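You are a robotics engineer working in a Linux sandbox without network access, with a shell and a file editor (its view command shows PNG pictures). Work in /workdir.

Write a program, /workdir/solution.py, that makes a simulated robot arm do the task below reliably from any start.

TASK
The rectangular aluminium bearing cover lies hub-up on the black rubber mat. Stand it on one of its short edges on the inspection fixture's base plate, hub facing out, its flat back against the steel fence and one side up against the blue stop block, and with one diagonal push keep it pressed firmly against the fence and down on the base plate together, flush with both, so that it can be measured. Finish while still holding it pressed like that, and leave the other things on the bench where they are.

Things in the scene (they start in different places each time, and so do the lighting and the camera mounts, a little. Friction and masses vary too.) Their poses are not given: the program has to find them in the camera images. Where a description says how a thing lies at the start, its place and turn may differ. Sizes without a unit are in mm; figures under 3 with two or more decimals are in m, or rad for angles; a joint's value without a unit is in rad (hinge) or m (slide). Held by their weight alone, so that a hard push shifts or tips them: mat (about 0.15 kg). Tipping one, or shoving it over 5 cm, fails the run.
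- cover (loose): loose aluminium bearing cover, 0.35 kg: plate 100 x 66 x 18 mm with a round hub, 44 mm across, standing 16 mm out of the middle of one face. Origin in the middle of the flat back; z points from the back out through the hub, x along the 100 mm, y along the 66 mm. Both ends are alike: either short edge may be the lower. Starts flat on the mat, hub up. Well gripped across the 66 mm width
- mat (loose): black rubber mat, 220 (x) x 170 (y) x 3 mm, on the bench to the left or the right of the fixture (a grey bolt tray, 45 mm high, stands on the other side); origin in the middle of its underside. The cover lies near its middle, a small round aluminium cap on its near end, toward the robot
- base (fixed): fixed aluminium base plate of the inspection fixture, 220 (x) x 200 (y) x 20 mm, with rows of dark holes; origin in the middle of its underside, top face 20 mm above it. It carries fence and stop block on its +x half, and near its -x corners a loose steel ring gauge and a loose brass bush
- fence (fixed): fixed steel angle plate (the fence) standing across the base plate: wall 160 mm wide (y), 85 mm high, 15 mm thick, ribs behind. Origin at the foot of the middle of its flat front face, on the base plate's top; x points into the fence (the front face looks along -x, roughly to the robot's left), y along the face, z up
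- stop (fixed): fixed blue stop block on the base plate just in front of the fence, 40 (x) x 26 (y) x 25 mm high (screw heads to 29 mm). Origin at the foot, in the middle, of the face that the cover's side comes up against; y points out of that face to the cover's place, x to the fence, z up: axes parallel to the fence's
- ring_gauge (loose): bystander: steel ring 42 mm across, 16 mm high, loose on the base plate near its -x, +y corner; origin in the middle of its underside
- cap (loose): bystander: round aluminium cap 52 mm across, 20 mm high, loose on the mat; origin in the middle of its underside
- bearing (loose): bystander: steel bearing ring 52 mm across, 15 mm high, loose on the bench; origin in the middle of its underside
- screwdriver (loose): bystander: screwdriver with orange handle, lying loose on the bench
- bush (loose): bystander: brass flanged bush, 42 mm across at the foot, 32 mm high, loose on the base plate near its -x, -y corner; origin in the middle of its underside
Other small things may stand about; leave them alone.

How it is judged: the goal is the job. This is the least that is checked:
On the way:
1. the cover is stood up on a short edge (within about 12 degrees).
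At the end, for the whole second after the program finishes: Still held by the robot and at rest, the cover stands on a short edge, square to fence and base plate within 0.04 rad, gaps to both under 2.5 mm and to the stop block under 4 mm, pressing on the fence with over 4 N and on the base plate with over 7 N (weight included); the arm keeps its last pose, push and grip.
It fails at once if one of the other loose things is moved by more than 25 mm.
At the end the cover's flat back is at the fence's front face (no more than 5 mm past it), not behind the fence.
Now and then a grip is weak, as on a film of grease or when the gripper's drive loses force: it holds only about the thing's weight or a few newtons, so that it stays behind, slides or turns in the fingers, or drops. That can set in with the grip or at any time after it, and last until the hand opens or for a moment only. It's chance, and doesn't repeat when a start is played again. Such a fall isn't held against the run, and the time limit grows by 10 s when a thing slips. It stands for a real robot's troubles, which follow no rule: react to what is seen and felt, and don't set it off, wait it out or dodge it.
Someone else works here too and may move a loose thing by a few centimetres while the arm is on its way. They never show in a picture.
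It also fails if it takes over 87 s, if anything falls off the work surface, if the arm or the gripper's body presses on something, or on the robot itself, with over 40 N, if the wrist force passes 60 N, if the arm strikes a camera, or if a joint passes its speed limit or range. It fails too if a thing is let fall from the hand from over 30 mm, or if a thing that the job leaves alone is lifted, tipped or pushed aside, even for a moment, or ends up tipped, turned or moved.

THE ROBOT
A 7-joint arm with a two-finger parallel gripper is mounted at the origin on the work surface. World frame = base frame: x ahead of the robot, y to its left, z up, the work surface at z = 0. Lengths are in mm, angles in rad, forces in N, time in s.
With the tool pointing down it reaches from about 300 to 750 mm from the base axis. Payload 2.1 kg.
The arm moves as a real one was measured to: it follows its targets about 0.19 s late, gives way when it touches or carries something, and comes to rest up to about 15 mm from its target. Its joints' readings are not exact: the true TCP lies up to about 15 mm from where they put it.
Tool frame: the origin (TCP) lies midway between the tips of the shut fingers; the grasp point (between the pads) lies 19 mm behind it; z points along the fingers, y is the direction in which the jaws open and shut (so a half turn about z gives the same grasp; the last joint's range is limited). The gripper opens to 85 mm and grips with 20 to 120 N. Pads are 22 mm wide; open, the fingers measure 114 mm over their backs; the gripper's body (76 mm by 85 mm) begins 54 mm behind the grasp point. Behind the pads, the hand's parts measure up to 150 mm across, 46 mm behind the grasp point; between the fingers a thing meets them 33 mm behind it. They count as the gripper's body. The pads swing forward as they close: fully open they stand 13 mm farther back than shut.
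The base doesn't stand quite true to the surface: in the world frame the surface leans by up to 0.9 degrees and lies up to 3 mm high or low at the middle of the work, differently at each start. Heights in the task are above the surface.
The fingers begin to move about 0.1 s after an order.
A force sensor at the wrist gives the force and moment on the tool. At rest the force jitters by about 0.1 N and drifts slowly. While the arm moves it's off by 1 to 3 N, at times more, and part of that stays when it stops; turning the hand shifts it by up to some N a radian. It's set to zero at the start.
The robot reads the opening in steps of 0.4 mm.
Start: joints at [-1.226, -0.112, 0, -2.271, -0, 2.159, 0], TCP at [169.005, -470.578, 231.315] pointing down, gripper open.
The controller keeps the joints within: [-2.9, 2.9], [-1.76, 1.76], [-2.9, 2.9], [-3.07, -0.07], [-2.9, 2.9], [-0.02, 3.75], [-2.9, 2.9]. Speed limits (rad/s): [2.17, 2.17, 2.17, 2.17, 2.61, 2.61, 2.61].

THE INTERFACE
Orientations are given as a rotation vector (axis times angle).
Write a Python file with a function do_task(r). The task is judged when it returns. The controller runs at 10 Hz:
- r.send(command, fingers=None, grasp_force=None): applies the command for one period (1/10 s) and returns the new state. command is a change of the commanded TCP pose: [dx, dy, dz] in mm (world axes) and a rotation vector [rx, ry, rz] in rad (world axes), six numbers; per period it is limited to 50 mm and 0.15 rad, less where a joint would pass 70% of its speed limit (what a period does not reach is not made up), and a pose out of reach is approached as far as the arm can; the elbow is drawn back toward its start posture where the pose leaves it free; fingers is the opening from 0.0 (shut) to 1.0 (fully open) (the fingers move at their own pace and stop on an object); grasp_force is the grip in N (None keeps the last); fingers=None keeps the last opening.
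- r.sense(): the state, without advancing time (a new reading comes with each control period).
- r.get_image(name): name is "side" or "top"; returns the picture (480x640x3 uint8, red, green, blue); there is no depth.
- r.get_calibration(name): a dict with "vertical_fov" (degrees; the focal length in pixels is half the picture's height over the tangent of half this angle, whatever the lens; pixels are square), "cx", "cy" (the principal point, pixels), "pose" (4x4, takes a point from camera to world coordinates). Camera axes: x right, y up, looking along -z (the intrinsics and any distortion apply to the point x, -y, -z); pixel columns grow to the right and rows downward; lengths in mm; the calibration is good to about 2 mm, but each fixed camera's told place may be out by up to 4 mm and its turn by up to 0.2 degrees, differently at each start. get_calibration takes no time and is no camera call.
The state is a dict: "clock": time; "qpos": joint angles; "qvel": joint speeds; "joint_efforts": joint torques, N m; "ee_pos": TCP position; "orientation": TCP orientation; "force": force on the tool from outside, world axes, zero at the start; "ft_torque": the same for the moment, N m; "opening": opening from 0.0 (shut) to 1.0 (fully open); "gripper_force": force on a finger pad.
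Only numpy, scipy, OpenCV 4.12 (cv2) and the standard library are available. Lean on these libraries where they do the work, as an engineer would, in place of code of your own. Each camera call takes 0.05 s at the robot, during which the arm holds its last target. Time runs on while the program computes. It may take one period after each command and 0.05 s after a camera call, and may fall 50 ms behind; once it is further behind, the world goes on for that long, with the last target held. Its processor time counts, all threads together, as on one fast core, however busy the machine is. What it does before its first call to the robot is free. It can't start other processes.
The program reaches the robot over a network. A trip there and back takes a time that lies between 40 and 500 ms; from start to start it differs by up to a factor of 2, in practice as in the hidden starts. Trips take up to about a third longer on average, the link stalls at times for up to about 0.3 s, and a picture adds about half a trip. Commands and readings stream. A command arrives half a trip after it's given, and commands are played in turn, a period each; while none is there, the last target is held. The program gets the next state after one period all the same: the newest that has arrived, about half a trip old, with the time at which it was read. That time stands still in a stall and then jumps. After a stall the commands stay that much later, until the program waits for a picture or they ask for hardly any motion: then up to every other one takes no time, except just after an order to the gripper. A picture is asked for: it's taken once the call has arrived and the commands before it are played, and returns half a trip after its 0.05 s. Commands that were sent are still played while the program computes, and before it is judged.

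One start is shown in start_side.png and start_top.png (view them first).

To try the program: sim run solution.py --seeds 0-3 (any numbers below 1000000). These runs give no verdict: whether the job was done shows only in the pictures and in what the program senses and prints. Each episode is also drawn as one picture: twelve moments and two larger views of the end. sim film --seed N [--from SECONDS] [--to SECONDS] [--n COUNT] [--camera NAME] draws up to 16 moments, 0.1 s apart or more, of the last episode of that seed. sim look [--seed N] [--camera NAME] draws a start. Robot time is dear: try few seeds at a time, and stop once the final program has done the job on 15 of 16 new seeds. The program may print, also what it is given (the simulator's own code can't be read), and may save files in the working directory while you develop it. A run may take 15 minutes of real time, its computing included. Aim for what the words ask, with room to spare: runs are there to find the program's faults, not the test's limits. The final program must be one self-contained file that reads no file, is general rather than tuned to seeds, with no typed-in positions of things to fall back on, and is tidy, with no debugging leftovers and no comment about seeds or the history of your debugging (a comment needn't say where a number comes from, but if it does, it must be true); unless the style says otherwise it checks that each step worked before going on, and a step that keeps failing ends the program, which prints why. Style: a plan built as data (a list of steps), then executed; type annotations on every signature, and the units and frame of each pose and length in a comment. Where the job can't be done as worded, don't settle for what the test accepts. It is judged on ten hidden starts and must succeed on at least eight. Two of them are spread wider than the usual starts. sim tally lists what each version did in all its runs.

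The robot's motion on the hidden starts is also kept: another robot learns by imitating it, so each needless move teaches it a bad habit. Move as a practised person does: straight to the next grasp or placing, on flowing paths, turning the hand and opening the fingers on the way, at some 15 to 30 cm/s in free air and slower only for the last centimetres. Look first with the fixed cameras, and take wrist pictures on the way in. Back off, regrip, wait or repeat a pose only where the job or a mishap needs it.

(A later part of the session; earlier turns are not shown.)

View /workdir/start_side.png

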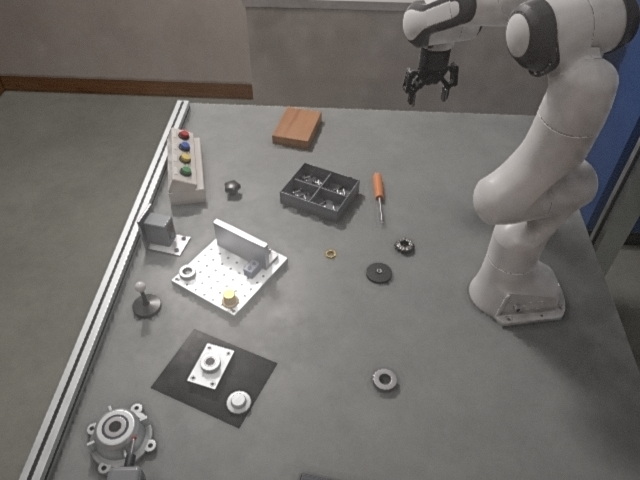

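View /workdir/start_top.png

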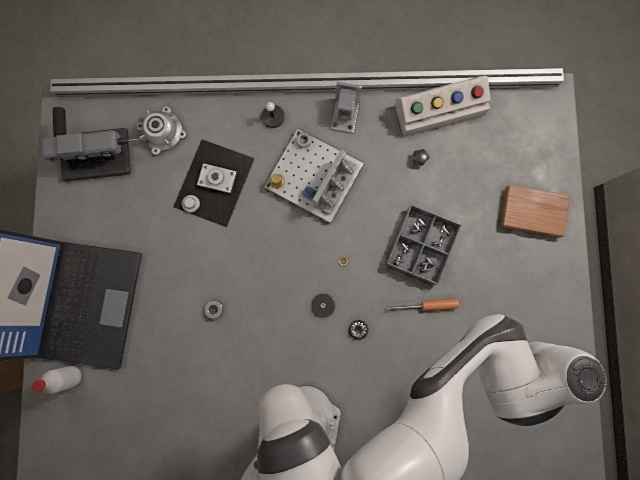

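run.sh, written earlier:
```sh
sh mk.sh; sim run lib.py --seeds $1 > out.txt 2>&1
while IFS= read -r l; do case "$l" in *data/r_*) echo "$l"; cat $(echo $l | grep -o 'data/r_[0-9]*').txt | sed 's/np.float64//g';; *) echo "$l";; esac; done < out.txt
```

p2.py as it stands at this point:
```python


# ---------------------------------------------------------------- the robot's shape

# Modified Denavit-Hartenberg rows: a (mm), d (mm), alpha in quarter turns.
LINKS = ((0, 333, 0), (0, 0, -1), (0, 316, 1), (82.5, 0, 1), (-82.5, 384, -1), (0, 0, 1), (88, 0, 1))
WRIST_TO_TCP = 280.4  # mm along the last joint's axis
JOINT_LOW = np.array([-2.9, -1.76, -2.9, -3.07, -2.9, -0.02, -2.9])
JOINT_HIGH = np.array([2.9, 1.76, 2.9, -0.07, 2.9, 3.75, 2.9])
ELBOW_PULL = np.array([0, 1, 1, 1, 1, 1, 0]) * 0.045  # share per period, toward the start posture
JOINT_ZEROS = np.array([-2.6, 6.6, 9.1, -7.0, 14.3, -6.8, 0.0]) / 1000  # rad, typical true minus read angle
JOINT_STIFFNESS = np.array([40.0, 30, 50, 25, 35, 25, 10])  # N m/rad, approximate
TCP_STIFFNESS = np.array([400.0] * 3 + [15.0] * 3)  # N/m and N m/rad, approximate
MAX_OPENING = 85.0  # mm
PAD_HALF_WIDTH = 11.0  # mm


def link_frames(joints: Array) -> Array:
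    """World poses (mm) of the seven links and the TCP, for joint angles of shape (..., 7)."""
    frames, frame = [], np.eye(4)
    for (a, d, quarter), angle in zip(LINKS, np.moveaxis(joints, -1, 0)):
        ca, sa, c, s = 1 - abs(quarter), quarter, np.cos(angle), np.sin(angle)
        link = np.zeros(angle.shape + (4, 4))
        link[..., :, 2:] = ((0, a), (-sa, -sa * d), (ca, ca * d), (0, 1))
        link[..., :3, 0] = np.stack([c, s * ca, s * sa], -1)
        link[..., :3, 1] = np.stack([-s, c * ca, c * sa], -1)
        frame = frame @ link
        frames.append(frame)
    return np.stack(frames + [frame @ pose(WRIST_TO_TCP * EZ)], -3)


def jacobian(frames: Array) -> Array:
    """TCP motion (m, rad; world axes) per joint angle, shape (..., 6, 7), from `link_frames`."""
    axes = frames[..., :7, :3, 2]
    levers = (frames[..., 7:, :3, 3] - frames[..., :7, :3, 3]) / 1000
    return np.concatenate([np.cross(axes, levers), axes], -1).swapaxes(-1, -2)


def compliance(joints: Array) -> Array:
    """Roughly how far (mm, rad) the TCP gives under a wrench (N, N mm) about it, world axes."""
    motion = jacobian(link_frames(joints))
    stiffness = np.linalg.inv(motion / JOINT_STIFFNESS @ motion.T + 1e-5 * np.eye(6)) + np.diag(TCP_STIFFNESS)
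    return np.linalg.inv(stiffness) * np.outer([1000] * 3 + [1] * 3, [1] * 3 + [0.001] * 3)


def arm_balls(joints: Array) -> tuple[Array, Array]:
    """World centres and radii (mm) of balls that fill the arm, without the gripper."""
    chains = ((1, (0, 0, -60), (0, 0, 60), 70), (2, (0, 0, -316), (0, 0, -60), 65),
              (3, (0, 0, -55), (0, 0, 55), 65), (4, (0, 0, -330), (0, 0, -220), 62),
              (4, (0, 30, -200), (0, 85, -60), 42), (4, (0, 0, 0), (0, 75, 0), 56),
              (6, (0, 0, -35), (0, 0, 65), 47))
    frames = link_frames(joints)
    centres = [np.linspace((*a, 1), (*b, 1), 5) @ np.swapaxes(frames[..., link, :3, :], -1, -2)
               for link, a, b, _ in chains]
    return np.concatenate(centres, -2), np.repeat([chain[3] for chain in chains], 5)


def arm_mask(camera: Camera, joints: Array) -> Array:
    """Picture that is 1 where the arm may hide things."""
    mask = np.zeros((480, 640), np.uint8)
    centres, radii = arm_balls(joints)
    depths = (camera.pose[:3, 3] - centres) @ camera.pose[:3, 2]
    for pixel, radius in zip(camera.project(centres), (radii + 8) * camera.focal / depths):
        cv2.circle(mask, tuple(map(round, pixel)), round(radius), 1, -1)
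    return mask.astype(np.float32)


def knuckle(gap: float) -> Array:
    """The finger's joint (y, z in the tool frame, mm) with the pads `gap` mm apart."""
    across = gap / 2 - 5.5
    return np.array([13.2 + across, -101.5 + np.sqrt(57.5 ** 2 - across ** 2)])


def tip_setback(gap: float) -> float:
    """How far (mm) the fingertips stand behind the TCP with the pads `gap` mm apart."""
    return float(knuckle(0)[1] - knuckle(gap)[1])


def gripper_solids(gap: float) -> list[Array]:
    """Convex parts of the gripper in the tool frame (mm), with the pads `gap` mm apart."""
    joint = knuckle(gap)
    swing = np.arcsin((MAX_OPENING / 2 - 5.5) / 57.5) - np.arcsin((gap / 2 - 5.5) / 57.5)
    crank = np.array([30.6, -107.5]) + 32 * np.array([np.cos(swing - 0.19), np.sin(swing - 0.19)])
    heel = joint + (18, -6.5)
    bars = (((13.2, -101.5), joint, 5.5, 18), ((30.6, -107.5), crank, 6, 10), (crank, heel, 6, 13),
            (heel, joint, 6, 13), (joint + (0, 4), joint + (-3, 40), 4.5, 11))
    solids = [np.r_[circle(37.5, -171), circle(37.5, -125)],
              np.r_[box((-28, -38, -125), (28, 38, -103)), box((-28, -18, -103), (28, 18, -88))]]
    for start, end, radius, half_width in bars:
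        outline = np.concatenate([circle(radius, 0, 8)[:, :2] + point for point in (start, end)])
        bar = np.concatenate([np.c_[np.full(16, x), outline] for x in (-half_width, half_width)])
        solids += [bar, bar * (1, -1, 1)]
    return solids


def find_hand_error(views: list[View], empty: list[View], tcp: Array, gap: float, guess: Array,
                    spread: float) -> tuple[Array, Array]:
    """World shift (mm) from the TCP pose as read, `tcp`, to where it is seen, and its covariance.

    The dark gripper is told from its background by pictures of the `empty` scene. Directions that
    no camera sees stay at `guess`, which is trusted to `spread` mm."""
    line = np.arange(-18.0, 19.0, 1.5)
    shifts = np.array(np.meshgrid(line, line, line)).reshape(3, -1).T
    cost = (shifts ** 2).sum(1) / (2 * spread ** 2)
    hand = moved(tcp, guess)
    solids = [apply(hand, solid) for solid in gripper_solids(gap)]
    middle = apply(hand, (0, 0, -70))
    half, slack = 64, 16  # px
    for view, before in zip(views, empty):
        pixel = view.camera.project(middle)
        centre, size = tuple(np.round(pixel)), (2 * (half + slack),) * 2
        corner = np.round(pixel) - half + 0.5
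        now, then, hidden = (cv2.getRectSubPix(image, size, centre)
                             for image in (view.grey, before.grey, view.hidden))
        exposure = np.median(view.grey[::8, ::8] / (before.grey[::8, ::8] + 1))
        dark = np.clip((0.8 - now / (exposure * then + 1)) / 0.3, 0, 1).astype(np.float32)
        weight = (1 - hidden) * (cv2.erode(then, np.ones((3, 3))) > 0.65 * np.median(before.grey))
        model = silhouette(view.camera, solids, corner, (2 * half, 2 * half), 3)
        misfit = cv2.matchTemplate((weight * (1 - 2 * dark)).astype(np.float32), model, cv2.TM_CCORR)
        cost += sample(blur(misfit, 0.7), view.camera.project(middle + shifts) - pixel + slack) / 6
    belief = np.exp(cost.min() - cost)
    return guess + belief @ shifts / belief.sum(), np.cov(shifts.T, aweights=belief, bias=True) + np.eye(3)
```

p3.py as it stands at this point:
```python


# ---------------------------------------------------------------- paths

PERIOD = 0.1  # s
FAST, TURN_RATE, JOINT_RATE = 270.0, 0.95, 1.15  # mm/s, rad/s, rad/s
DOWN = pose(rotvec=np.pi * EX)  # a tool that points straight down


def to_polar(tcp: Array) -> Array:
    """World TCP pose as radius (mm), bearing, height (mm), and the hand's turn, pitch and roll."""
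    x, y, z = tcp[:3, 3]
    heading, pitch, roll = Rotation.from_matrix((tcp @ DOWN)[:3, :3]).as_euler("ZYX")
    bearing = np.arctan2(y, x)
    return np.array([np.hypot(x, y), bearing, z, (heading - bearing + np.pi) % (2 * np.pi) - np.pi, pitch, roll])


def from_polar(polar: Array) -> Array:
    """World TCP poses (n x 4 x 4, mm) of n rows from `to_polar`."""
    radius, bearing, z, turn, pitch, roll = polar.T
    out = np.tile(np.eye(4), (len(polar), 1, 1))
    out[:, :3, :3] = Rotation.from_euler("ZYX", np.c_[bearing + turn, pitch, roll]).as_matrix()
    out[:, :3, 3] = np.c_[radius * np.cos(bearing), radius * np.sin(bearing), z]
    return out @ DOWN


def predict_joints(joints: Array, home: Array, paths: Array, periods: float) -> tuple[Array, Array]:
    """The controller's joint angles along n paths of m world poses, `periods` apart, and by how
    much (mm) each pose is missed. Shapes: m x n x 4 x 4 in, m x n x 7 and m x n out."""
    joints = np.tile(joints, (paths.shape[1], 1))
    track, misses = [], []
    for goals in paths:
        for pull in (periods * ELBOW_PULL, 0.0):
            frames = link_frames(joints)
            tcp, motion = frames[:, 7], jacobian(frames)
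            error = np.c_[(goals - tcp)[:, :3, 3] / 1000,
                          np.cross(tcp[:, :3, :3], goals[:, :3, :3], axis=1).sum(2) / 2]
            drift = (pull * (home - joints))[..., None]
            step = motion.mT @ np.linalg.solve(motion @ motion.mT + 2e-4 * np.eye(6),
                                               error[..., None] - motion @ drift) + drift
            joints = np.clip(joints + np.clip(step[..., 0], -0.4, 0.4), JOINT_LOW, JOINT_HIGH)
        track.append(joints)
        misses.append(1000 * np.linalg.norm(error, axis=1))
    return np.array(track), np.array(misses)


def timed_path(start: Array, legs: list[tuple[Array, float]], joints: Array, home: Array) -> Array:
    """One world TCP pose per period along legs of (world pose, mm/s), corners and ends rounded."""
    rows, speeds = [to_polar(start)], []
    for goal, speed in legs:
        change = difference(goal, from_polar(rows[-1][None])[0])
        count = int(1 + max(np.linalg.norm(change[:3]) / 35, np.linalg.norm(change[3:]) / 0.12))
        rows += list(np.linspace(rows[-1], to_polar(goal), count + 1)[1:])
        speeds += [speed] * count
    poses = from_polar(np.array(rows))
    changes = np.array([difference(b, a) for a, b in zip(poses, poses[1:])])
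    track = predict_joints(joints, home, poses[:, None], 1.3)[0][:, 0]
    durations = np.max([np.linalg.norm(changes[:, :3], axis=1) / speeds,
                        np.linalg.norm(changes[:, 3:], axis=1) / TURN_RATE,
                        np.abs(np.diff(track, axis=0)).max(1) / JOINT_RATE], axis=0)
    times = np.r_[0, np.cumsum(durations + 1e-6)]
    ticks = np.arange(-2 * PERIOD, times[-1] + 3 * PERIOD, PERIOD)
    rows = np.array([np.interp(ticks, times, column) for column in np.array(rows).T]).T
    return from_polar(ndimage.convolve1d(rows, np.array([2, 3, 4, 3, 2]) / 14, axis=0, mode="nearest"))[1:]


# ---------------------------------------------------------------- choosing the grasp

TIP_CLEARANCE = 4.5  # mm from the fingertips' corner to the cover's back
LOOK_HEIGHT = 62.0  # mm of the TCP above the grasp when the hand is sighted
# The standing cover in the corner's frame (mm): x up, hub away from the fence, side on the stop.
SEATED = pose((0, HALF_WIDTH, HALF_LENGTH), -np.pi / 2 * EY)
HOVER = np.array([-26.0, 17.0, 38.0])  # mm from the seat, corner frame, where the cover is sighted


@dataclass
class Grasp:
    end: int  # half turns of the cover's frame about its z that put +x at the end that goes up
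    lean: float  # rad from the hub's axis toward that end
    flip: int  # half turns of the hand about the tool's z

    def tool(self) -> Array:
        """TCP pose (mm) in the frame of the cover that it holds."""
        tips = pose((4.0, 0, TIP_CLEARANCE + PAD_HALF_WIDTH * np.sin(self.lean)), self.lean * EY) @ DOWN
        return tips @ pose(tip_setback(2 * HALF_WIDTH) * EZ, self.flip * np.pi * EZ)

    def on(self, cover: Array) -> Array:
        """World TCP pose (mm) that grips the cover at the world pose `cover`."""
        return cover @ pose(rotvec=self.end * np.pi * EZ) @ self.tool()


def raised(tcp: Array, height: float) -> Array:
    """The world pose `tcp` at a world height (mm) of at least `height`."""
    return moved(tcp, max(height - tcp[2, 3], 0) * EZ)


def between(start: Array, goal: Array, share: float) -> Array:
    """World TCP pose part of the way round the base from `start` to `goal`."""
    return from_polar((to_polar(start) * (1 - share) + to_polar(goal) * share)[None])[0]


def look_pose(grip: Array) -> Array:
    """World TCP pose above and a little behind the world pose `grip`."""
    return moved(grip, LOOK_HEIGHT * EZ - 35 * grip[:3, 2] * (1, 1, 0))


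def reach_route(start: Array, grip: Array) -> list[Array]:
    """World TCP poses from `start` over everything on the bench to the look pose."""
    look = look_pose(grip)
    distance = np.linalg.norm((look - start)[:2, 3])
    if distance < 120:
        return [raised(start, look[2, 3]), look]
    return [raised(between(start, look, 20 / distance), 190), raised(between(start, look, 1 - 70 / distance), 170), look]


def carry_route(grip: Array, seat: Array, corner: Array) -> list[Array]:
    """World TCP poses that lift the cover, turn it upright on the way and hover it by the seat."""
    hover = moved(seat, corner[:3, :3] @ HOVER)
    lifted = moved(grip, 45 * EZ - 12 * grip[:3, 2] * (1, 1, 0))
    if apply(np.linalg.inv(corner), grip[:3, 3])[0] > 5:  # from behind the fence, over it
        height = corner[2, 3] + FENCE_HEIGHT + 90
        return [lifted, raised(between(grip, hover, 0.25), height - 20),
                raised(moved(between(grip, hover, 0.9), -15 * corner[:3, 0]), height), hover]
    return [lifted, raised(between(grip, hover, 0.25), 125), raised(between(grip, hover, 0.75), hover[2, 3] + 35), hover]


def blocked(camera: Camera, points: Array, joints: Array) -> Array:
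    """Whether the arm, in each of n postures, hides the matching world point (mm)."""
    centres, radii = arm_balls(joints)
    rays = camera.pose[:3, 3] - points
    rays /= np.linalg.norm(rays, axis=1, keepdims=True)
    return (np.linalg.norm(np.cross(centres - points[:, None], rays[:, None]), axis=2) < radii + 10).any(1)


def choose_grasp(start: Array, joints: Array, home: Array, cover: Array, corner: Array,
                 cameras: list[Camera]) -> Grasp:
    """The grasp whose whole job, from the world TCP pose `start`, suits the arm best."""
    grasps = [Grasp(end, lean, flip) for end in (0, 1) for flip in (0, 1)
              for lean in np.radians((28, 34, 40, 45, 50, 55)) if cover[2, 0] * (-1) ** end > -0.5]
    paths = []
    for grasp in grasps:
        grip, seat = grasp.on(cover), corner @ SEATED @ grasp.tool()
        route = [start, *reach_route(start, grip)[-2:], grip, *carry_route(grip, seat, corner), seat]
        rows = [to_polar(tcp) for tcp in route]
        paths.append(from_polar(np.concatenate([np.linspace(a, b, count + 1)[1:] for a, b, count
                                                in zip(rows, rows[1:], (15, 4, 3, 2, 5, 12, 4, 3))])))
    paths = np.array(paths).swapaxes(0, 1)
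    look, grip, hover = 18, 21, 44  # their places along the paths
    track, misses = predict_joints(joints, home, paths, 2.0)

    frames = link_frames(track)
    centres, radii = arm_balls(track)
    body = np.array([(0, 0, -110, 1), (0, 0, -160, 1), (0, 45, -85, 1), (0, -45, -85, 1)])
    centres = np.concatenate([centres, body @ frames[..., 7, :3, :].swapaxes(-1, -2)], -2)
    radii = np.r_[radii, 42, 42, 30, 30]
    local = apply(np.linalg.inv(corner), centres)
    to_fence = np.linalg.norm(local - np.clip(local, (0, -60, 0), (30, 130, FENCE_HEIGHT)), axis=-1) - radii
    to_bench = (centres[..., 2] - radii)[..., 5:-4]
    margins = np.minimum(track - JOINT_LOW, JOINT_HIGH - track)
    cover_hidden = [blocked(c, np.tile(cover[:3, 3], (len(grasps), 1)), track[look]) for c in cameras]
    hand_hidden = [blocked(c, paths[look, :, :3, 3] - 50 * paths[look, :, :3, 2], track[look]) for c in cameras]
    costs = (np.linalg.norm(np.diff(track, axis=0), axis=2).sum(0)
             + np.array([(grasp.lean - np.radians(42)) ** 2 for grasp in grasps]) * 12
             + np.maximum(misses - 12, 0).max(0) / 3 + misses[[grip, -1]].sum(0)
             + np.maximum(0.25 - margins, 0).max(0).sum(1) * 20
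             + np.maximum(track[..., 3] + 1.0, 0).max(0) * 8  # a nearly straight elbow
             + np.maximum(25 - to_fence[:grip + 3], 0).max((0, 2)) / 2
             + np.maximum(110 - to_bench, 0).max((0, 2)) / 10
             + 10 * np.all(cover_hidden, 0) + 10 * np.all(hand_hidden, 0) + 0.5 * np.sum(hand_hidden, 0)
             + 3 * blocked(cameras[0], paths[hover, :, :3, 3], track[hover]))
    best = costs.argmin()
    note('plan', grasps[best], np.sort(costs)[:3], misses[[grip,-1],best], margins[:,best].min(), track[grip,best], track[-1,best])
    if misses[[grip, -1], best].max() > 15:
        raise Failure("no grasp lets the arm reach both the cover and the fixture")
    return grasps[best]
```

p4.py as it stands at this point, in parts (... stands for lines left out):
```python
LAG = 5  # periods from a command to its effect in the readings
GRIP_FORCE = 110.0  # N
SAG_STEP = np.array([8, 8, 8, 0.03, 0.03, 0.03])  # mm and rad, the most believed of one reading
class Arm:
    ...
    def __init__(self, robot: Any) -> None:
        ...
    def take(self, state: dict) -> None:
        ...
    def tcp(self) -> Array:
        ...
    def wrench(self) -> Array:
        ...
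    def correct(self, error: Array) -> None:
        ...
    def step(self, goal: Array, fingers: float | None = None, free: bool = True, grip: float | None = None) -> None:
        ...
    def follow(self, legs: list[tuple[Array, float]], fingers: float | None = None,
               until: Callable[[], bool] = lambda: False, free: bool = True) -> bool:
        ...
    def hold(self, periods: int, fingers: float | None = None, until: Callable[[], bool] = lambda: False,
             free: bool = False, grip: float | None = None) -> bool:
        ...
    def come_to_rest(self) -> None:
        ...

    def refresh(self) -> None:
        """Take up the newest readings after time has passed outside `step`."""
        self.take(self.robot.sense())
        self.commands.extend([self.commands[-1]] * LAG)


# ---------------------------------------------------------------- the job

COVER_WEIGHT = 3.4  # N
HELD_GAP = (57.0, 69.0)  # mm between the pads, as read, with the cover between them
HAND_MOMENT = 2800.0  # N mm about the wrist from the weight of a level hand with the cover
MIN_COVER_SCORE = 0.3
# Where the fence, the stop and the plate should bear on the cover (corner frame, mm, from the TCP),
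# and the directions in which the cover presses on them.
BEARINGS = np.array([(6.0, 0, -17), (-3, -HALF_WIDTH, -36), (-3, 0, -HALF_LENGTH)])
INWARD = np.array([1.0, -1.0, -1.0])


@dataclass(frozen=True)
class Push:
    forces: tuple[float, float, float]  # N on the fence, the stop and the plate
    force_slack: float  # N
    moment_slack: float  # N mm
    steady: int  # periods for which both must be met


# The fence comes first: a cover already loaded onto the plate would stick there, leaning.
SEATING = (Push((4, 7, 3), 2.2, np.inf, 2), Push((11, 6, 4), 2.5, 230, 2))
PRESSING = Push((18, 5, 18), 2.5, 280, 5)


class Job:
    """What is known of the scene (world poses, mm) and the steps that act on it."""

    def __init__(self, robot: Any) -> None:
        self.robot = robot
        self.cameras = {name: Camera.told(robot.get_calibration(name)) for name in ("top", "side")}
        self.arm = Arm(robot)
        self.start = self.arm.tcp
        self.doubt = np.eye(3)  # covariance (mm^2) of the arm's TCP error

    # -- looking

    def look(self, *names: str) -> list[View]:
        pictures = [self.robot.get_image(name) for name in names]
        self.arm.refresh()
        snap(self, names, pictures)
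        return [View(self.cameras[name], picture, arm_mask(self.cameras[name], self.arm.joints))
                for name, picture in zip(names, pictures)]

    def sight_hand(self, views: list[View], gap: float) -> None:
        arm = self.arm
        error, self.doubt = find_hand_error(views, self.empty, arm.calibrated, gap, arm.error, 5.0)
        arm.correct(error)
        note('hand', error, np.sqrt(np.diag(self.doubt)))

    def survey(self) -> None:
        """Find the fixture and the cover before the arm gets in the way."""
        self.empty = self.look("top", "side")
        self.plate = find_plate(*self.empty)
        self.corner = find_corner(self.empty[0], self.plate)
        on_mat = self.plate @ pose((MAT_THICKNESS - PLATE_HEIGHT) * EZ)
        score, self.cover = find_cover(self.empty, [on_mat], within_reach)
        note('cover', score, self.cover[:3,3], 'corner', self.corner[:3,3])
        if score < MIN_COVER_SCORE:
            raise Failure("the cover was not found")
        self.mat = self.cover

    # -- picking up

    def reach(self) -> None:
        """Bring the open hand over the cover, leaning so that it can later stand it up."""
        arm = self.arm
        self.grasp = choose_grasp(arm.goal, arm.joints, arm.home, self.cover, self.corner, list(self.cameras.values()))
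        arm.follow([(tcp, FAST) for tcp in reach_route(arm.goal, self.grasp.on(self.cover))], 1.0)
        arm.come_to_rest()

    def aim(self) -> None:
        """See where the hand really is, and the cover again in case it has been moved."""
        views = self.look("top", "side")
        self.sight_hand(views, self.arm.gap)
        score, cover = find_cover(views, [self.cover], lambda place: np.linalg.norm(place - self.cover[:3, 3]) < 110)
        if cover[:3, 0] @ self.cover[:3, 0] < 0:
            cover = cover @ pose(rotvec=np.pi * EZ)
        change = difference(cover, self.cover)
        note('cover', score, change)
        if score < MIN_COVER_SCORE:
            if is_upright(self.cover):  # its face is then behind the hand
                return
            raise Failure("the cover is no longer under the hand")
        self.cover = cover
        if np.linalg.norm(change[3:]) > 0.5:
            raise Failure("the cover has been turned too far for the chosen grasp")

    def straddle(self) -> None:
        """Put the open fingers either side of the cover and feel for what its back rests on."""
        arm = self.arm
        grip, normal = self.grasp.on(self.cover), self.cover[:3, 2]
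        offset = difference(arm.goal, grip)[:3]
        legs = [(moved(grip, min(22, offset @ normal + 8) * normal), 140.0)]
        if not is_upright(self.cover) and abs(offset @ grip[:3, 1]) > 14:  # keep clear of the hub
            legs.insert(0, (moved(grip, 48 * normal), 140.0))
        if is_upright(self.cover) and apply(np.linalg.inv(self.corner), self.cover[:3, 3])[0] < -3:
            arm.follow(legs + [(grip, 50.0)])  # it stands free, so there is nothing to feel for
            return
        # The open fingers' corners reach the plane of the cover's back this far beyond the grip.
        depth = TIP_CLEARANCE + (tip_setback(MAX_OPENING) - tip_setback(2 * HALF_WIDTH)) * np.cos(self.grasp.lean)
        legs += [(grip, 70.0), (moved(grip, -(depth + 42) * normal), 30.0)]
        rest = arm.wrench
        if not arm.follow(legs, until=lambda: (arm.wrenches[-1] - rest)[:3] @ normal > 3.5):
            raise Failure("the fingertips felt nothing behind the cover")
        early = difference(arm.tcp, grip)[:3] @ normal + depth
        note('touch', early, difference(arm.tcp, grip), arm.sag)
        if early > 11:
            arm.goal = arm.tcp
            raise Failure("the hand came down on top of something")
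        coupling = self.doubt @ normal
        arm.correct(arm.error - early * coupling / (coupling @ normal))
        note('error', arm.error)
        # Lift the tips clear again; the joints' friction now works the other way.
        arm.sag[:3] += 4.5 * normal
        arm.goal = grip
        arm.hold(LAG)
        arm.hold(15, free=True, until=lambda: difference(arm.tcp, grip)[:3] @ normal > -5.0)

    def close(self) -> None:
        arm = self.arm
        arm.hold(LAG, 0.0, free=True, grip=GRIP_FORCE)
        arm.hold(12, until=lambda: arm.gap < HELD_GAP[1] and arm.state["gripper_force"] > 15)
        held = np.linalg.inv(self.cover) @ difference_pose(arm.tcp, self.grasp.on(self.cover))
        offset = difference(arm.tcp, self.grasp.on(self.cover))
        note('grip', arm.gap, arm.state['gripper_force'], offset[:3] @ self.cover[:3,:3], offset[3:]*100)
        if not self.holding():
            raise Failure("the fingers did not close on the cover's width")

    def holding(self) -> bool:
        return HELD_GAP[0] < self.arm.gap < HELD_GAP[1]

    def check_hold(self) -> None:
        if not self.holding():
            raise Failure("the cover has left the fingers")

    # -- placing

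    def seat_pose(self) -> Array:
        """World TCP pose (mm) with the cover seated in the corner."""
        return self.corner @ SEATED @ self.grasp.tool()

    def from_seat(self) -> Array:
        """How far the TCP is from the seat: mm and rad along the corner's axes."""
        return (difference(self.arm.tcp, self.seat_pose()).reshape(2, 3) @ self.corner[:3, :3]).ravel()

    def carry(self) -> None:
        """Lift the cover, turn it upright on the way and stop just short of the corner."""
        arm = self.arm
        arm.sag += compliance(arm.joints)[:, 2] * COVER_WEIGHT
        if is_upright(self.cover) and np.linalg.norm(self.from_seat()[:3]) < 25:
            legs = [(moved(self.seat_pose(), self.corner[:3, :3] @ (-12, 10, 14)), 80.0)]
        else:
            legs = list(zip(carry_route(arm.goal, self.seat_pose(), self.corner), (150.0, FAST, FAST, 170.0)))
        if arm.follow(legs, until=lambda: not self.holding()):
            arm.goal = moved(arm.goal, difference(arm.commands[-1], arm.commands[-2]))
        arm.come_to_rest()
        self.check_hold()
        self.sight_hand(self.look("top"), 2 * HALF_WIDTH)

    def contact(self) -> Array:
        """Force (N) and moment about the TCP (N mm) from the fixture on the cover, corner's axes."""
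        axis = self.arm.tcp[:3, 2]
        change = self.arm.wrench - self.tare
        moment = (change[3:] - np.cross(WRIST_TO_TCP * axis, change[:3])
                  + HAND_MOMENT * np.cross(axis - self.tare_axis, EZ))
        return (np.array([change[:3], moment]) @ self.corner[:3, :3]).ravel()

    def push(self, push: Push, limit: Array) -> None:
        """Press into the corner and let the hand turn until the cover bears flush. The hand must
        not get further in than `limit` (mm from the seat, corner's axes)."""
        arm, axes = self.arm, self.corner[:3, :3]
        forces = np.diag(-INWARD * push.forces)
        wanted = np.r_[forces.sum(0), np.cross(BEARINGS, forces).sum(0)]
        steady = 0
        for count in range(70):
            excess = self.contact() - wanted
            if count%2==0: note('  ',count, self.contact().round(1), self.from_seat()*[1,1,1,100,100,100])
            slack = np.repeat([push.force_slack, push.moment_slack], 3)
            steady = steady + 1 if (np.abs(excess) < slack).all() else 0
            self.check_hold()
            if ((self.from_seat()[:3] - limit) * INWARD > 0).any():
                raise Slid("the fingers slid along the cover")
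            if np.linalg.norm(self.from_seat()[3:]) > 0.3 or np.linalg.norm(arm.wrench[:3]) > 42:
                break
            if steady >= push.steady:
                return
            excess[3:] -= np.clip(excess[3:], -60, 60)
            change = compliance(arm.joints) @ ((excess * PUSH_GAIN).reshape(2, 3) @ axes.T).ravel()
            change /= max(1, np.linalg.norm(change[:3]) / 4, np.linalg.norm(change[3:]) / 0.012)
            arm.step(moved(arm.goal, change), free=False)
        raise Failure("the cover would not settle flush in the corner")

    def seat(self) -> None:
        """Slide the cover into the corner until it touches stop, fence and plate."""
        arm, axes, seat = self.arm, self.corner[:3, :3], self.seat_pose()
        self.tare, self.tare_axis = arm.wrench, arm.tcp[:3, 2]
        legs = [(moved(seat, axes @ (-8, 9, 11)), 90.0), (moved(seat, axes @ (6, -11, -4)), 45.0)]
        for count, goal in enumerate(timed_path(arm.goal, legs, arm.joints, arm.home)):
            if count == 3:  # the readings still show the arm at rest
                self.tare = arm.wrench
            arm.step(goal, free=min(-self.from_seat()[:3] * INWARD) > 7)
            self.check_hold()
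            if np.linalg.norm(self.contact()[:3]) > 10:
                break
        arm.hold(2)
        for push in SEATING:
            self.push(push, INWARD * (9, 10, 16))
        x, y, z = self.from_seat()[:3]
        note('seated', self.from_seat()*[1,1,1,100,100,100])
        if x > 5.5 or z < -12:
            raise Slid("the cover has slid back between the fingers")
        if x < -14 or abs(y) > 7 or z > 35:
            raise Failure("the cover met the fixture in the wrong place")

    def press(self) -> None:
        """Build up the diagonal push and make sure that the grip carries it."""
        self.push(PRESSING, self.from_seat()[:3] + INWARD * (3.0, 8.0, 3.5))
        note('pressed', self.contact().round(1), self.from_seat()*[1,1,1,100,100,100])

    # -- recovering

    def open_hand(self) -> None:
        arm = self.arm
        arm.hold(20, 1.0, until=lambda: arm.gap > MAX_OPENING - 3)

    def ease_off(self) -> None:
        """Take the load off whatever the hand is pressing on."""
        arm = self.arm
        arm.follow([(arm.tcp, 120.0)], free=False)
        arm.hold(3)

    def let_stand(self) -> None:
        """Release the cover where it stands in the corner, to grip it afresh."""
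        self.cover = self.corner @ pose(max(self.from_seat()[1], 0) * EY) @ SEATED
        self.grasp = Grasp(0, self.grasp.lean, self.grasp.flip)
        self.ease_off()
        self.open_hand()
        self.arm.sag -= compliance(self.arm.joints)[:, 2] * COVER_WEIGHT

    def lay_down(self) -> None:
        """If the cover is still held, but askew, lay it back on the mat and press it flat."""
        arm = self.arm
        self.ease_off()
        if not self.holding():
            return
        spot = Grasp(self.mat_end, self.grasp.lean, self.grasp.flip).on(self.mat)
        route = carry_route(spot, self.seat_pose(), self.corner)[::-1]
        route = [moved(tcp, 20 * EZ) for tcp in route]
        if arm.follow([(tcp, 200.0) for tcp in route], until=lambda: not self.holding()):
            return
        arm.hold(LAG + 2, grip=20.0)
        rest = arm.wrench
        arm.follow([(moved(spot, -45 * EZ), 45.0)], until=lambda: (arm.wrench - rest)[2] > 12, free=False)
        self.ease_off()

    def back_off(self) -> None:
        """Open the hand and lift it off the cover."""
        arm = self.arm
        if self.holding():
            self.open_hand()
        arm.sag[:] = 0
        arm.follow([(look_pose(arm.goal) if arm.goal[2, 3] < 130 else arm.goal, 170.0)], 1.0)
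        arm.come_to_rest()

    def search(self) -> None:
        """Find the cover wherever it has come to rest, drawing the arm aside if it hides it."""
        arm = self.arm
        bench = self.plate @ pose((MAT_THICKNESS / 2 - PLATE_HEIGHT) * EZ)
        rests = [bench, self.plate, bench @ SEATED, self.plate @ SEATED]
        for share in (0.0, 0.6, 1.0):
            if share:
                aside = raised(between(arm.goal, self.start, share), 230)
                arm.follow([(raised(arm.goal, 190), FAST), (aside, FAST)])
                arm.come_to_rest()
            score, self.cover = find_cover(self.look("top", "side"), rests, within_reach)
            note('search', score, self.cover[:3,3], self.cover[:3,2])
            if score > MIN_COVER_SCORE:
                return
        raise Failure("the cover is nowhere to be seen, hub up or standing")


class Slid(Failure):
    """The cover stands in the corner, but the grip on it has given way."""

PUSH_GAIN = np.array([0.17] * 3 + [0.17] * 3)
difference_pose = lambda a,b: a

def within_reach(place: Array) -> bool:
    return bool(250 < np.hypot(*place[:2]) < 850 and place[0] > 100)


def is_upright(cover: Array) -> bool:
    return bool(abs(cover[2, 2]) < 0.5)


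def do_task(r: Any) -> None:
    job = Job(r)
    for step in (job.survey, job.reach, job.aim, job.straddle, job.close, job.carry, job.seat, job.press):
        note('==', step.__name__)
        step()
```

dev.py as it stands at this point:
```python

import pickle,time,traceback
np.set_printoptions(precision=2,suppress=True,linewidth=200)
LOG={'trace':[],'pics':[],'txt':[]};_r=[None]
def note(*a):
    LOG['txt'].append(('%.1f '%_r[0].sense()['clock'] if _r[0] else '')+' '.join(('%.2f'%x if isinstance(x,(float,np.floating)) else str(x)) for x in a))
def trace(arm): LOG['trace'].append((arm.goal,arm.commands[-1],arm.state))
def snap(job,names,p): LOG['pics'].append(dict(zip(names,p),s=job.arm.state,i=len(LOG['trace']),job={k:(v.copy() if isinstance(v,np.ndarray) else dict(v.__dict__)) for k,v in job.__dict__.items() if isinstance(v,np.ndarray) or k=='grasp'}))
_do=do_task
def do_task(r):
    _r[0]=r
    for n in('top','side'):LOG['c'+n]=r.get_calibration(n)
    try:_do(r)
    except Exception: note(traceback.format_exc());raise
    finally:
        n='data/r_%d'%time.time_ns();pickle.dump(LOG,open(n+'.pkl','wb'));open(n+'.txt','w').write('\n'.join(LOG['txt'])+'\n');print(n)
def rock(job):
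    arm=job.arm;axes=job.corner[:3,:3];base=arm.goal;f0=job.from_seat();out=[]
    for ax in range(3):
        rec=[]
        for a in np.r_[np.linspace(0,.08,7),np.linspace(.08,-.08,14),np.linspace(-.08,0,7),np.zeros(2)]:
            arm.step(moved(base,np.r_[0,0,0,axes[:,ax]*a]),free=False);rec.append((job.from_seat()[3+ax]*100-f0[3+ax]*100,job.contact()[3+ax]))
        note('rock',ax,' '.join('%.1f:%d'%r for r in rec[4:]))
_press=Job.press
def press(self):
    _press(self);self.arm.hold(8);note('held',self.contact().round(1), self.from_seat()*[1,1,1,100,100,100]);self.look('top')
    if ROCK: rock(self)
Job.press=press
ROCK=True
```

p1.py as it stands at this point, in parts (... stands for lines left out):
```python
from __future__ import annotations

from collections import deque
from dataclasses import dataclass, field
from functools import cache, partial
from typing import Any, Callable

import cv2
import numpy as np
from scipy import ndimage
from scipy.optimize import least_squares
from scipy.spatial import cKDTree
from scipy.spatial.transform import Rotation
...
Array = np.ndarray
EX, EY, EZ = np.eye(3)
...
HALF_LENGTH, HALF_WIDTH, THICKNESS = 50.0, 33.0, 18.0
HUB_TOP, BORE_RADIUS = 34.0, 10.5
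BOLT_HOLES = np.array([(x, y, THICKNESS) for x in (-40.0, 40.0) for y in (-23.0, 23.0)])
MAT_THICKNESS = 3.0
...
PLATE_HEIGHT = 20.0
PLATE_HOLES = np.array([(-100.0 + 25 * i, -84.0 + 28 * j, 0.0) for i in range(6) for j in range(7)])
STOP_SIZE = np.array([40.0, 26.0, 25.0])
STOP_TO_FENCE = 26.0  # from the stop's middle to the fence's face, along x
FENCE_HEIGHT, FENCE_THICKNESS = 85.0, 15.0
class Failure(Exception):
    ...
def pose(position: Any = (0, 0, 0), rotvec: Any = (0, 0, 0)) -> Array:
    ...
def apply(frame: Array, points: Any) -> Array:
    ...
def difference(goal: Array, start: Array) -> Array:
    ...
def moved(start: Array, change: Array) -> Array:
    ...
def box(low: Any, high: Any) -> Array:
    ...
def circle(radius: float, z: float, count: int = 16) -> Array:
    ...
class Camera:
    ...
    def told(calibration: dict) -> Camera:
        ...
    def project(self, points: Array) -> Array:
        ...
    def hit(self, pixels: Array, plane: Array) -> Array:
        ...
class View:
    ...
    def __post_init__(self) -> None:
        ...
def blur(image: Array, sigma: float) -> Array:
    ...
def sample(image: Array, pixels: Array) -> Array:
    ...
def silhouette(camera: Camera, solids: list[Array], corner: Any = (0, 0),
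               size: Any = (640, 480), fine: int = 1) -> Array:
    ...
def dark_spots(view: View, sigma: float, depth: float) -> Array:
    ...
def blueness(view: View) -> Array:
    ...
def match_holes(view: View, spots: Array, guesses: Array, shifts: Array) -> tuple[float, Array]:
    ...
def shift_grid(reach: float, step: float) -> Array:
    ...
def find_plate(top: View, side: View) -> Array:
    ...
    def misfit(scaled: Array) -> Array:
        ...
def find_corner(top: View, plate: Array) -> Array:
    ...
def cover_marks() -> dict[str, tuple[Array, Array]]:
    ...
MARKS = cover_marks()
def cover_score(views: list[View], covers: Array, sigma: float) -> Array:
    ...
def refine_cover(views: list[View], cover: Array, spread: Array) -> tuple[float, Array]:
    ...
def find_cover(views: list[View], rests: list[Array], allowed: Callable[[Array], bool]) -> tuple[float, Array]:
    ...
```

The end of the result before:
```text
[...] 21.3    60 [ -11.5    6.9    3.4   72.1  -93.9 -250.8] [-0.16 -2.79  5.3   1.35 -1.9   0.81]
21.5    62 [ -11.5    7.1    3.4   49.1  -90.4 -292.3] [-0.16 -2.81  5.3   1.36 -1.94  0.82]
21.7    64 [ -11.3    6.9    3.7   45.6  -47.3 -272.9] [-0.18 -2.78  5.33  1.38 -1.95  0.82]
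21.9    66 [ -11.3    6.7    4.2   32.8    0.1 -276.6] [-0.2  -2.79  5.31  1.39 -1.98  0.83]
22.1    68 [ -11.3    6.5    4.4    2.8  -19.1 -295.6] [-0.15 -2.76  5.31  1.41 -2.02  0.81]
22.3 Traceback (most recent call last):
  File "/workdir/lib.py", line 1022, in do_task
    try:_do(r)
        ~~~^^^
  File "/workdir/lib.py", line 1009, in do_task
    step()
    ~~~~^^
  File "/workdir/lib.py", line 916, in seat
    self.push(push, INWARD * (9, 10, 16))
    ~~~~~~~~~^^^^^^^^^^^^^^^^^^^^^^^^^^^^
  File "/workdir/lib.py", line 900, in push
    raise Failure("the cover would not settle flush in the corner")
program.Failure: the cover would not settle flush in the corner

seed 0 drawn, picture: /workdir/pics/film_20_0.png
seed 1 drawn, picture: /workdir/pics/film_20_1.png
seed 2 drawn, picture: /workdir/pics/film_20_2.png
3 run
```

```bash
cd /workdir; python3 - <<'E'
s=open('p2.py').read()
s=s.replace("""        now, then, hidden = (cv2.getRectSubPix(image, size, centre)
                             for image in (view.grey, before.grey, view.hidden))""","""        now, then, hidden = (cv2.getRectSubPix(image, size, centre)
                             for image in (view.grey, before.grey, np.maximum(view.hidden, before.hidden)))""")
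open('p2.py','w').write(s)
s=open('p3.py').read()
a=s.index("@dataclass\nclass Grasp");b=s.index("def raised")
s=s[:a]+'''def grasp_pose(lean: float, flip: int) -> Array:
    """TCP pose (mm) in the cover's frame. The hand leans by `lean` (rad) from the hub's axis toward
    the +x end, which will be the upper one, and is turned about its own z by `flip` half turns."""
    tips = pose((2.0, 0, TIP_CLEARANCE + PAD_HALF_WIDTH * np.sin(lean)), lean * EY) @ DOWN
    return tips @ pose(tip_setback(2 * HALF_WIDTH) * EZ, flip * np.pi * EZ)


'''+s[b:]
s=s.replace('''cameras: list[Camera]) -> Grasp:
    """The grasp whose whole job, from the world TCP pose `start`, suits the arm best."""
    grasps = [Grasp(end, lean, flip) for end in (0, 1) for flip in (0, 1)
              for lean in np.radians((28, 34, 40, 45, 50, 55)) if cover[2, 0] * (-1) ** end > -0.5]
    paths = []
    for grasp in grasps:
        grip, seat = grasp.on(cover), corner @ SEATED @ grasp.tool()
''','''cameras: list[Camera]) -> tuple[Array, Array]:
    """The grasp whose whole job, from the world TCP pose `start`, suits the arm best: the cover's
    world pose with +x at the end that goes up, and the TCP's pose in that frame (mm)."""
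    ends = [end for end in (cover, cover @ HALF_TURN) if end[2, 0] > -0.5]
    grasps = [(end, grasp_pose(lean, flip), lean) for end in ends for flip in (0, 1)
              for lean in np.radians((28, 34, 40, 45, 50, 55))]
    paths = []
    for end, tool, _ in grasps:
        grip, seat = end @ tool, corner @ SEATED @ tool
''').replace("(grasp.lean - np.radians(42)) ** 2 for grasp in grasps","(lean - np.radians(42)) ** 2 for *_, lean in grasps").replace("return grasps[best]","return grasps[best][:2]").replace("note('plan', grasps[best],","note('plan', np.degrees(grasps[best][2]),")
s=s.replace("LOOK_HEIGHT =","HALF_TURN = pose(rotvec=np.pi * EZ)  # swaps the cover's two ends\nLOOK_HEIGHT =")
open('p3.py','w').write(s)
s=open('p4.py').read()
s=s[:s.index("# ---------------------------------------------------------------- the job")]
s+='''# ---------------------------------------------------------------- the job

COVER_WEIGHT = 3.4  # N
HELD_GAP = (57.0, 69.0)  # mm between the pads, as read, with the cover between them
HAND_MOMENT = 2800.0  # N mm about the wrist from the weight of a level hand with the cover
MIN_COVER_SCORE = 0.3
# Rows for the fence, the stop and the plate: where each should bear on the cover (corner's axes,
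# mm from the TCP), and the sign of the corner's axis along which the cover presses on it.
BEARINGS = np.array([(6.0, 0, -15), (-3, -HALF_WIDTH, -36), (-3, 0, -HALF_LENGTH)])
INWARD = np.array([1.0, -1.0, -1.0])
# Forces (N) on the fence, the stop and the plate. The fence's share leads, as a cover that is
# first loaded onto the plate would stick there, leaning.
TOUCH = np.array([4.0, 7.0, 3.0])
LEAN_IN = np.array([13.0, 6.0, 5.0])
PRESS = np.array([18.0, 5.0, 18.0])
FLUSH_MOMENT = 400.0  # N mm; under PRESS, a cover that bears on one edge only gives more


class Slid(Failure):
    """The cover stands in the corner, but the grip on it has given way."""


def within_reach(place: Array) -> bool:
    """Whether a world point (mm) lies on the part of the bench where the arm works."""
    return bool(250 < np.hypot(*place[:2]) < 850 and place[0] > 100)


def is_upright(cover: Array) -> bool:
    return bool(abs(cover[2, 2]) < 0.5)


def bearing_wrench(forces: Array) -> Array:
    """Force (N) and moment about the TCP (N mm), corner's axes, on a flush cover that presses on
    fence, stop and plate with `forces` (N)."""
    reactions = np.diag(-INWARD * forces)
    return np.r_[reactions.sum(0), np.cross(BEARINGS, reactions).sum(0)]


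class Job:
    """What is known of the scene, and the steps that act on it."""

    empty: list[View]  # the scene before the arm enters it
    plate: Array  # world pose of the plate frame, mm
    corner: Array  # world pose of the corner between plate, fence and stop, mm
    cover: Array  # world pose of the cover where it rests, mm
    on_mat: Array  # its last world pose on the mat, mm
    grasp: Array  # planned TCP pose in the cover's frame, mm
    held: Array  # the same as the fingers closed, mm
    doubt: Array  # covariance of the arm's TCP error, world axes, mm^2
    tare: Array  # the arm's wrench with the cover hanging free
    tare_axis: Array  # the tool's z in the world at that moment

    def __init__(self, robot: Any) -> None:
        self.robot = robot
        self.cameras = {name: Camera.told(robot.get_calibration(name)) for name in ("top", "side")}
        self.arm = Arm(robot)
        self.start = self.arm.tcp

    # -- looking

    def look(self, *names: str) -> list[View]:
        pictures = [self.robot.get_image(name) for name in names]
        self.arm.refresh()
        snap(self, names, pictures)
        return [View(self.cameras[name], picture, arm_mask(self.cameras[name], self.arm.joints))
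                for name, picture in zip(names, pictures)]

    def sight_hand(self, views: list[View], gap: float) -> None:
        arm = self.arm
        error, self.doubt = find_hand_error(views, self.empty, arm.calibrated, gap, arm.error, 5.0)
        arm.correct(error)
        note('hand', error, np.sqrt(np.diag(self.doubt)))

    def survey(self) -> None:
        """Find the fixture and the cover before the arm gets in the way."""
        self.empty = self.look("top", "side")
        self.plate = find_plate(*self.empty)
        self.corner = find_corner(self.empty[0], self.plate)
        mat = self.plate @ pose((MAT_THICKNESS - PLATE_HEIGHT) * EZ)
        score, self.cover = find_cover(self.empty, [mat], within_reach)
        note('cover', score, self.cover[:3,3], 'corner', self.corner[:3,3])
        if score < MIN_COVER_SCORE:
            raise Failure("the cover was not found")
        self.on_mat = self.cover
        outline = apply(self.cover, box((-55, -38, 0), (55, 38, HUB_TOP)))
        for view in self.empty:  # the cover won't stay, so it is no background
            view.hidden = np.maximum(view.hidden, silhouette(view.camera, [outline]))

    # -- picking up

    def reach(self) -> None:
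        """Bring the open hand over the cover, leaning so that it can later stand it up."""
        arm = self.arm
        self.cover, self.grasp = choose_grasp(arm.goal, arm.joints, arm.home, self.cover, self.corner,
                                              list(self.cameras.values()))
        arm.follow([(tcp, FAST) for tcp in reach_route(arm.goal, self.cover @ self.grasp)], 1.0)
        arm.come_to_rest()

    def aim(self) -> None:
        """See where the hand really is, and the cover again in case it has been moved."""
        views = self.look("top", "side")
        self.sight_hand(views, self.arm.gap)
        score, cover = find_cover(views, [self.cover], lambda place: np.linalg.norm(place - self.cover[:3, 3]) < 110)
        if cover[:3, 0] @ self.cover[:3, 0] < 0:
            cover = cover @ HALF_TURN
        note('cover', score, difference(cover, self.cover))
        if score < MIN_COVER_SCORE:
            if is_upright(self.cover):  # its face is then behind the hand
                return
            raise Failure("the cover is no longer under the hand")
        if np.linalg.norm(difference(cover, self.cover)[3:]) > 0.6:
            raise Failure("the cover has been turned too far for the chosen grasp")
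        self.cover = cover
        if np.linalg.norm((cover - self.on_mat)[:3, 3]) < 50 and not is_upright(cover):
            self.on_mat = cover

    def straddle(self) -> None:
        """Put the open fingers either side of the cover and feel for what its back rests on."""
        arm = self.arm
        grip, normal = self.cover @ self.grasp, self.cover[:3, 2]
        offset = difference(arm.goal, grip)[:3]
        legs = [(moved(grip, np.clip(offset @ normal + 8, 8, 22) * normal), 140.0)]
        if not is_upright(self.cover) and abs(offset @ grip[:3, 1]) > 14:  # keep clear of the hub
            legs.insert(0, (moved(grip, 48 * normal), 140.0))
        if is_upright(self.cover) and apply(np.linalg.inv(self.corner), self.cover[:3, 3])[0] < -3:
            arm.follow(legs + [(grip, 50.0)])  # it stands free, so there is nothing to feel for
            arm.hold(LAG, free=True)
            return
        # The open fingers' corners reach the plane of the cover's back this far beyond the grip.
        depth = TIP_CLEARANCE - (tip_setback(MAX_OPENING) - tip_setback(2 * HALF_WIDTH)) * self.grasp[2, 2]
        legs += [(grip, 70.0), (moved(grip, -(depth + 42) * normal), 30.0)]
        rest = arm.wrench
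        if not arm.follow(legs, until=lambda: (arm.wrenches[-1] - rest)[:3] @ normal > 3.5):
            raise Failure("the fingertips felt nothing behind the cover")
        early = difference(arm.tcp, grip)[:3] @ normal + depth
        note('touch', early, difference(arm.tcp, grip), arm.sag)
        if early > 10:
            raise Failure("the hand came down on top of something")
        coupling = self.doubt @ normal
        arm.correct(arm.error - early * coupling / (coupling @ normal))
        note('error', arm.error)
        # Lift the tips clear again; the joints' friction now works the other way.
        arm.sag[:3] += 4.0 * normal
        arm.goal = grip
        arm.hold(LAG)
        if not arm.hold(20, free=True, until=lambda: difference(arm.tcp, grip)[:3] @ normal > -5.0):
            raise Failure("the fingertips would not lift clear")

    def close(self) -> None:
        """Grip the cover across its width and note how it sits in the hand."""
        arm = self.arm
        arm.hold(LAG, 0.0, free=True, grip=GRIP_FORCE)
        arm.hold(12, until=lambda: arm.gap < HELD_GAP[1] and arm.state["gripper_force"] > 15)
        x, _, z, _, pitch, _ = offset = difference(np.linalg.inv(self.cover) @ arm.tcp, self.grasp)
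        note('grip', arm.gap, arm.state['gripper_force'], offset*[1,1,1,100,100,100])
        if not self.holding():
            raise Failure("the fingers did not close on the cover's width")
        if z < 1.5 - TIP_CLEARANCE:
            raise Failure("the fingertips would reach the fence before the cover")
        self.held = moved(self.grasp, np.array([x, 0, z, 0, pitch, 0]))  # the jaws set the other three

    def holding(self) -> bool:
        return HELD_GAP[0] < self.arm.gap < HELD_GAP[1]

    def check_hold(self) -> None:
        if not self.holding():
            raise Failure("the cover has left the fingers")

    # -- placing

    def by_seat(self, shift: Any = (0, 0, 0)) -> Array:
        """World TCP pose (mm) that holds the cover `shift` (mm, corner's axes) from its seat."""
        return self.corner @ pose(shift) @ SEATED @ self.held

    def from_seat(self) -> Array:
        """How far the TCP is from the seat: mm and rad along the corner's axes."""
        return (difference(self.arm.tcp, self.by_seat()).reshape(2, 3) @ self.corner[:3, :3]).ravel()

    def carry(self) -> None:
        """Lift the cover, turn it upright on the way and stop just short of the corner."""
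        arm = self.arm
        arm.sag += compliance(arm.joints)[:, 2] * COVER_WEIGHT
        if is_upright(self.cover) and np.linalg.norm(self.from_seat()[:3]) < 25:
            legs = [(self.by_seat((-12, 12, 14)), 80.0)]
        else:
            legs = list(zip(carry_route(arm.goal, self.by_seat(), self.corner), (150.0, FAST, FAST, 170.0)))
        arm.follow(legs, until=lambda: not self.holding())
        arm.come_to_rest()
        self.check_hold()
        self.sight_hand(self.look("top"), 2 * HALF_WIDTH)

    def contact(self) -> Array:
        """Force (N) and moment about the TCP (N mm) from the fixture on the cover, corner's axes."""
        axis = self.arm.tcp[:3, 2]
        change = self.arm.wrench - self.tare
        moment = (change[3:] - np.cross(WRIST_TO_TCP * axis, change[:3])
                  + HAND_MOMENT * np.cross(axis - self.tare_axis, EZ))
        return (np.array([change[:3], moment]) @ self.corner[:3, :3]).ravel()

    def push(self, ramp: Array, done: Callable[[Array], bool], steady: int, limit: Array) -> None:
        """Press into the corner with the forces in `ramp` (N, a row per period, the last one kept),
        letting the hand turn toward flush, until the excess wrench has been `done` for `steady`
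        periods. The hand must not get further in than `limit` (mm from the seat, corner's axes)."""
        arm, axes = self.arm, self.corner[:3, :3]
        met = 0
        for count in range(60):
            due, before, now = (bearing_wrench(ramp[np.clip(index, 0, len(ramp) - 1)])
                                for index in (count - LAG - 1, count - 1, count))
            excess = self.contact() - due
            if count%3==0: note('  ',count, self.contact().round(1), self.from_seat()*[1,1,1,100,100,100])
            self.check_hold()
            if ((self.from_seat()[:3] - limit) * INWARD > 0).any():
                raise Slid("the fingers slid along the cover")
            if np.linalg.norm(self.from_seat()[3:]) > 0.3 or np.linalg.norm(arm.wrench[:3]) > 42:
                break
            met = met + 1 if count >= len(ramp) - 1 and done(self.contact() - now) else 0
            if met >= steady:
                return
            change = compliance(arm.joints) @ ((before - now + 0.11 * excess).reshape(2, 3) @ axes.T).ravel()
            # A one-sided contact turns the hand faster, to get through the joints' friction.
            turn = 1.2e-5 * (excess[3:] - np.clip(excess[3:], -130, 130))
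            change[3:] += axes @ np.clip(turn, -0.007, 0.007)
            arm.step(moved(arm.goal, change), free=False)
        raise Failure("the cover would not settle flush in the corner")

    def seat(self) -> None:
        """Slide the cover into the corner until it touches stop, fence and plate."""
        arm = self.arm
        self.tare, self.tare_axis = arm.wrench, arm.tcp[:3, 2]
        beyond = self.corner[:3, :3].T @ compliance(arm.joints)[:3, :3] @ self.corner[:3, :3] @ (INWARD * TOUCH)
        legs = [(self.by_seat((-8, 8, 12)), 90.0), (self.by_seat(beyond + (2, -8, 0)), 55.0)]
        for count, goal in enumerate(timed_path(arm.goal, legs, arm.joints, arm.home)):
            if count == 3:  # the readings still show the arm at rest
                self.tare = arm.wrench
            arm.step(goal, free=min(-self.from_seat()[:3] * INWARD) > 7)
            self.check_hold()
            if np.linalg.norm(self.contact()[:3]) > 12:
                break
        arm.hold(2)
        self.push(TOUCH[None], lambda excess: (excess[:3] * INWARD < (2.0, 2.0, 1.2)).all(), 1, INWARD * (9, 11, 16))
        x, y, z = self.from_seat()[:3]
        note('seated', self.from_seat()*[1,1,1,100,100,100])
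        if x > 6 or z < -12:
            raise Slid("the cover has slid back between the fingers")
        if x < -14 or abs(y) > 8 or z > 35:
            raise Failure("the cover met the fixture in the wrong place")

    def press(self) -> None:
        """Build up the diagonal push, and make sure that it is flush and that the grip carries it."""
        ramp = np.r_[np.linspace(TOUCH, LEAN_IN, 6), np.linspace(LEAN_IN, PRESS, 8)[1:]]
        slack = np.r_[3.0, 3.5, 3.0, [FLUSH_MOMENT] * 3]
        self.push(ramp, lambda excess: (np.abs(excess) < slack).all(), 6, self.from_seat()[:3] + INWARD * (3.5, 8, 3.5))
        note('pressed', self.contact().round(1), self.from_seat()*[1,1,1,100,100,100])

    # -- recovering

    def ease_off(self) -> None:
        """Take the load off whatever the hand is pressing on."""
        self.arm.follow([(self.arm.tcp, 120.0)], free=False)
        self.arm.hold(2)

    def open_hand(self) -> None:
        arm = self.arm
        if not arm.hold(25, 1.0, until=lambda: arm.gap > MAX_OPENING - 6):
            raise Failure("the fingers would not open")
        arm.sag[:] = 0

    def let_stand(self) -> None:
        """Release the cover where it stands in the corner, to grip it afresh."""
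        self.cover = self.corner @ pose(max(self.from_seat()[1], 0) * EY) @ SEATED
        self.ease_off()
        self.open_hand()

    def lay_down(self) -> None:
        """If the cover is still held, but askew, lay it back on the mat and press it flat."""
        arm = self.arm
        self.ease_off()
        if not self.holding():
            return
        spot = self.on_mat @ self.held
        legs = [(moved(tcp, 20 * EZ), 200.0) for tcp in carry_route(spot, self.by_seat(), self.corner)[::-1]]
        if arm.follow(legs, until=lambda: not self.holding()):
            return
        arm.hold(LAG, grip=20.0)  # light enough for the cover to turn between the pads
        rest = arm.wrench
        arm.follow([(moved(spot, -45 * EZ), 45.0)], until=lambda: (arm.wrench - rest)[2] > 10, free=False)
        self.ease_off()

    def back_off(self) -> None:
        """Open the hand and lift it clear."""
        arm = self.arm
        if self.holding():
            self.open_hand()
        arm.sag[:] = 0
        low = arm.tcp[2, 3] < self.plate[2, 3] + FENCE_HEIGHT
        arm.follow([(look_pose(arm.tcp) if low else arm.goal, 170.0)], 1.0)
        arm.come_to_rest()

    def search(self) -> None:
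        """Find the cover wherever it has come to rest, drawing the arm aside if it hides it."""
        arm = self.arm
        bench = self.plate @ pose((MAT_THICKNESS / 2 - PLATE_HEIGHT) * EZ)
        rests = [bench, self.plate, bench @ SEATED, self.plate @ SEATED]
        for share in (0.0, 0.5, 1.0):
            if share:
                aside = raised(between(arm.goal, self.start, share), 230)
                arm.follow([(raised(arm.goal, 190), FAST), (aside, FAST)])
                arm.come_to_rest()
            score, self.cover = find_cover(self.look("top", "side"), rests, within_reach)
            note('search', score, self.cover[:3,3], self.cover[:3,2])
            if score > MIN_COVER_SCORE:
                return
        raise Failure("the cover is nowhere to be seen, hub up or standing")


# ---------------------------------------------------------------- the plan

Action = Callable[[Job], None]


@dataclass(frozen=True)
class Recovery:
    trouble: type[Failure]
    actions: tuple[Action, ...]
    resume: Action  # the step of the plan with which to go on


@dataclass(frozen=True)
class Step:
    action: Action  # raises a Failure unless it has worked
    recoveries: tuple[Recovery, ...] = ()  # the first that fits the trouble is used


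PICK_AGAIN = Recovery(Failure, (Job.back_off, Job.search), Job.reach)
REGRIP = Recovery(Slid, (Job.let_stand,), Job.straddle)
START_OVER = Recovery(Failure, (Job.lay_down, Job.back_off, Job.search), Job.reach)
PLAN = [
    Step(Job.survey, (Recovery(Failure, (), Job.survey),)),
    Step(Job.reach),
    Step(Job.aim, (Recovery(Failure, (Job.search,), Job.reach),)),
    Step(Job.straddle, (PICK_AGAIN,)),
    Step(Job.close, (PICK_AGAIN,)),
    Step(Job.carry, (PICK_AGAIN,)),
    Step(Job.seat, (REGRIP, START_OVER)),
    Step(Job.press, (REGRIP, START_OVER)),
]
MAX_FAILURES = 3  # of any one step


def do_task(r: Any) -> None:
    job = Job(r)
    failures: Counter[str] = Counter()
    queue = list(PLAN)
    while queue:
        step = queue.pop(0)
        name = step.action.__name__
        note('==', name)
        try:
            step.action(job)
        except Failure as failure:
            failures[name] += 1
            note('FAIL', failure)
            recovery = next((way for way in step.recoveries if isinstance(failure, way.trouble)), None)
            if recovery is None or failures[name] >= MAX_FAILURES:
                print(f"Stopped at '{name}': {failure}.")
                return
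            print(f"Trouble at '{name}': {failure}; recovering.")
            resume = [planned.action for planned in PLAN].index(recovery.resume)
            queue = [Step(action) for action in recovery.actions] + PLAN[resume:]
    print("The cover is held pressed into the corner.")
'''
open('p4.py','w').write(s)
s=open('dev.py').read()
s=s.replace("Job.press=press\nROCK=True","PLAN[-1]=Step(press,PLAN[-1].recoveries)\nROCK=False").replace("if isinstance(v,np.ndarray) or k=='grasp'","if isinstance(v,np.ndarray)")
open('dev.py','w').write(s)
E
sed -i 's/^from collections import deque/from collections import Counter, deque/' p1.py; sh run.sh 3-6
```

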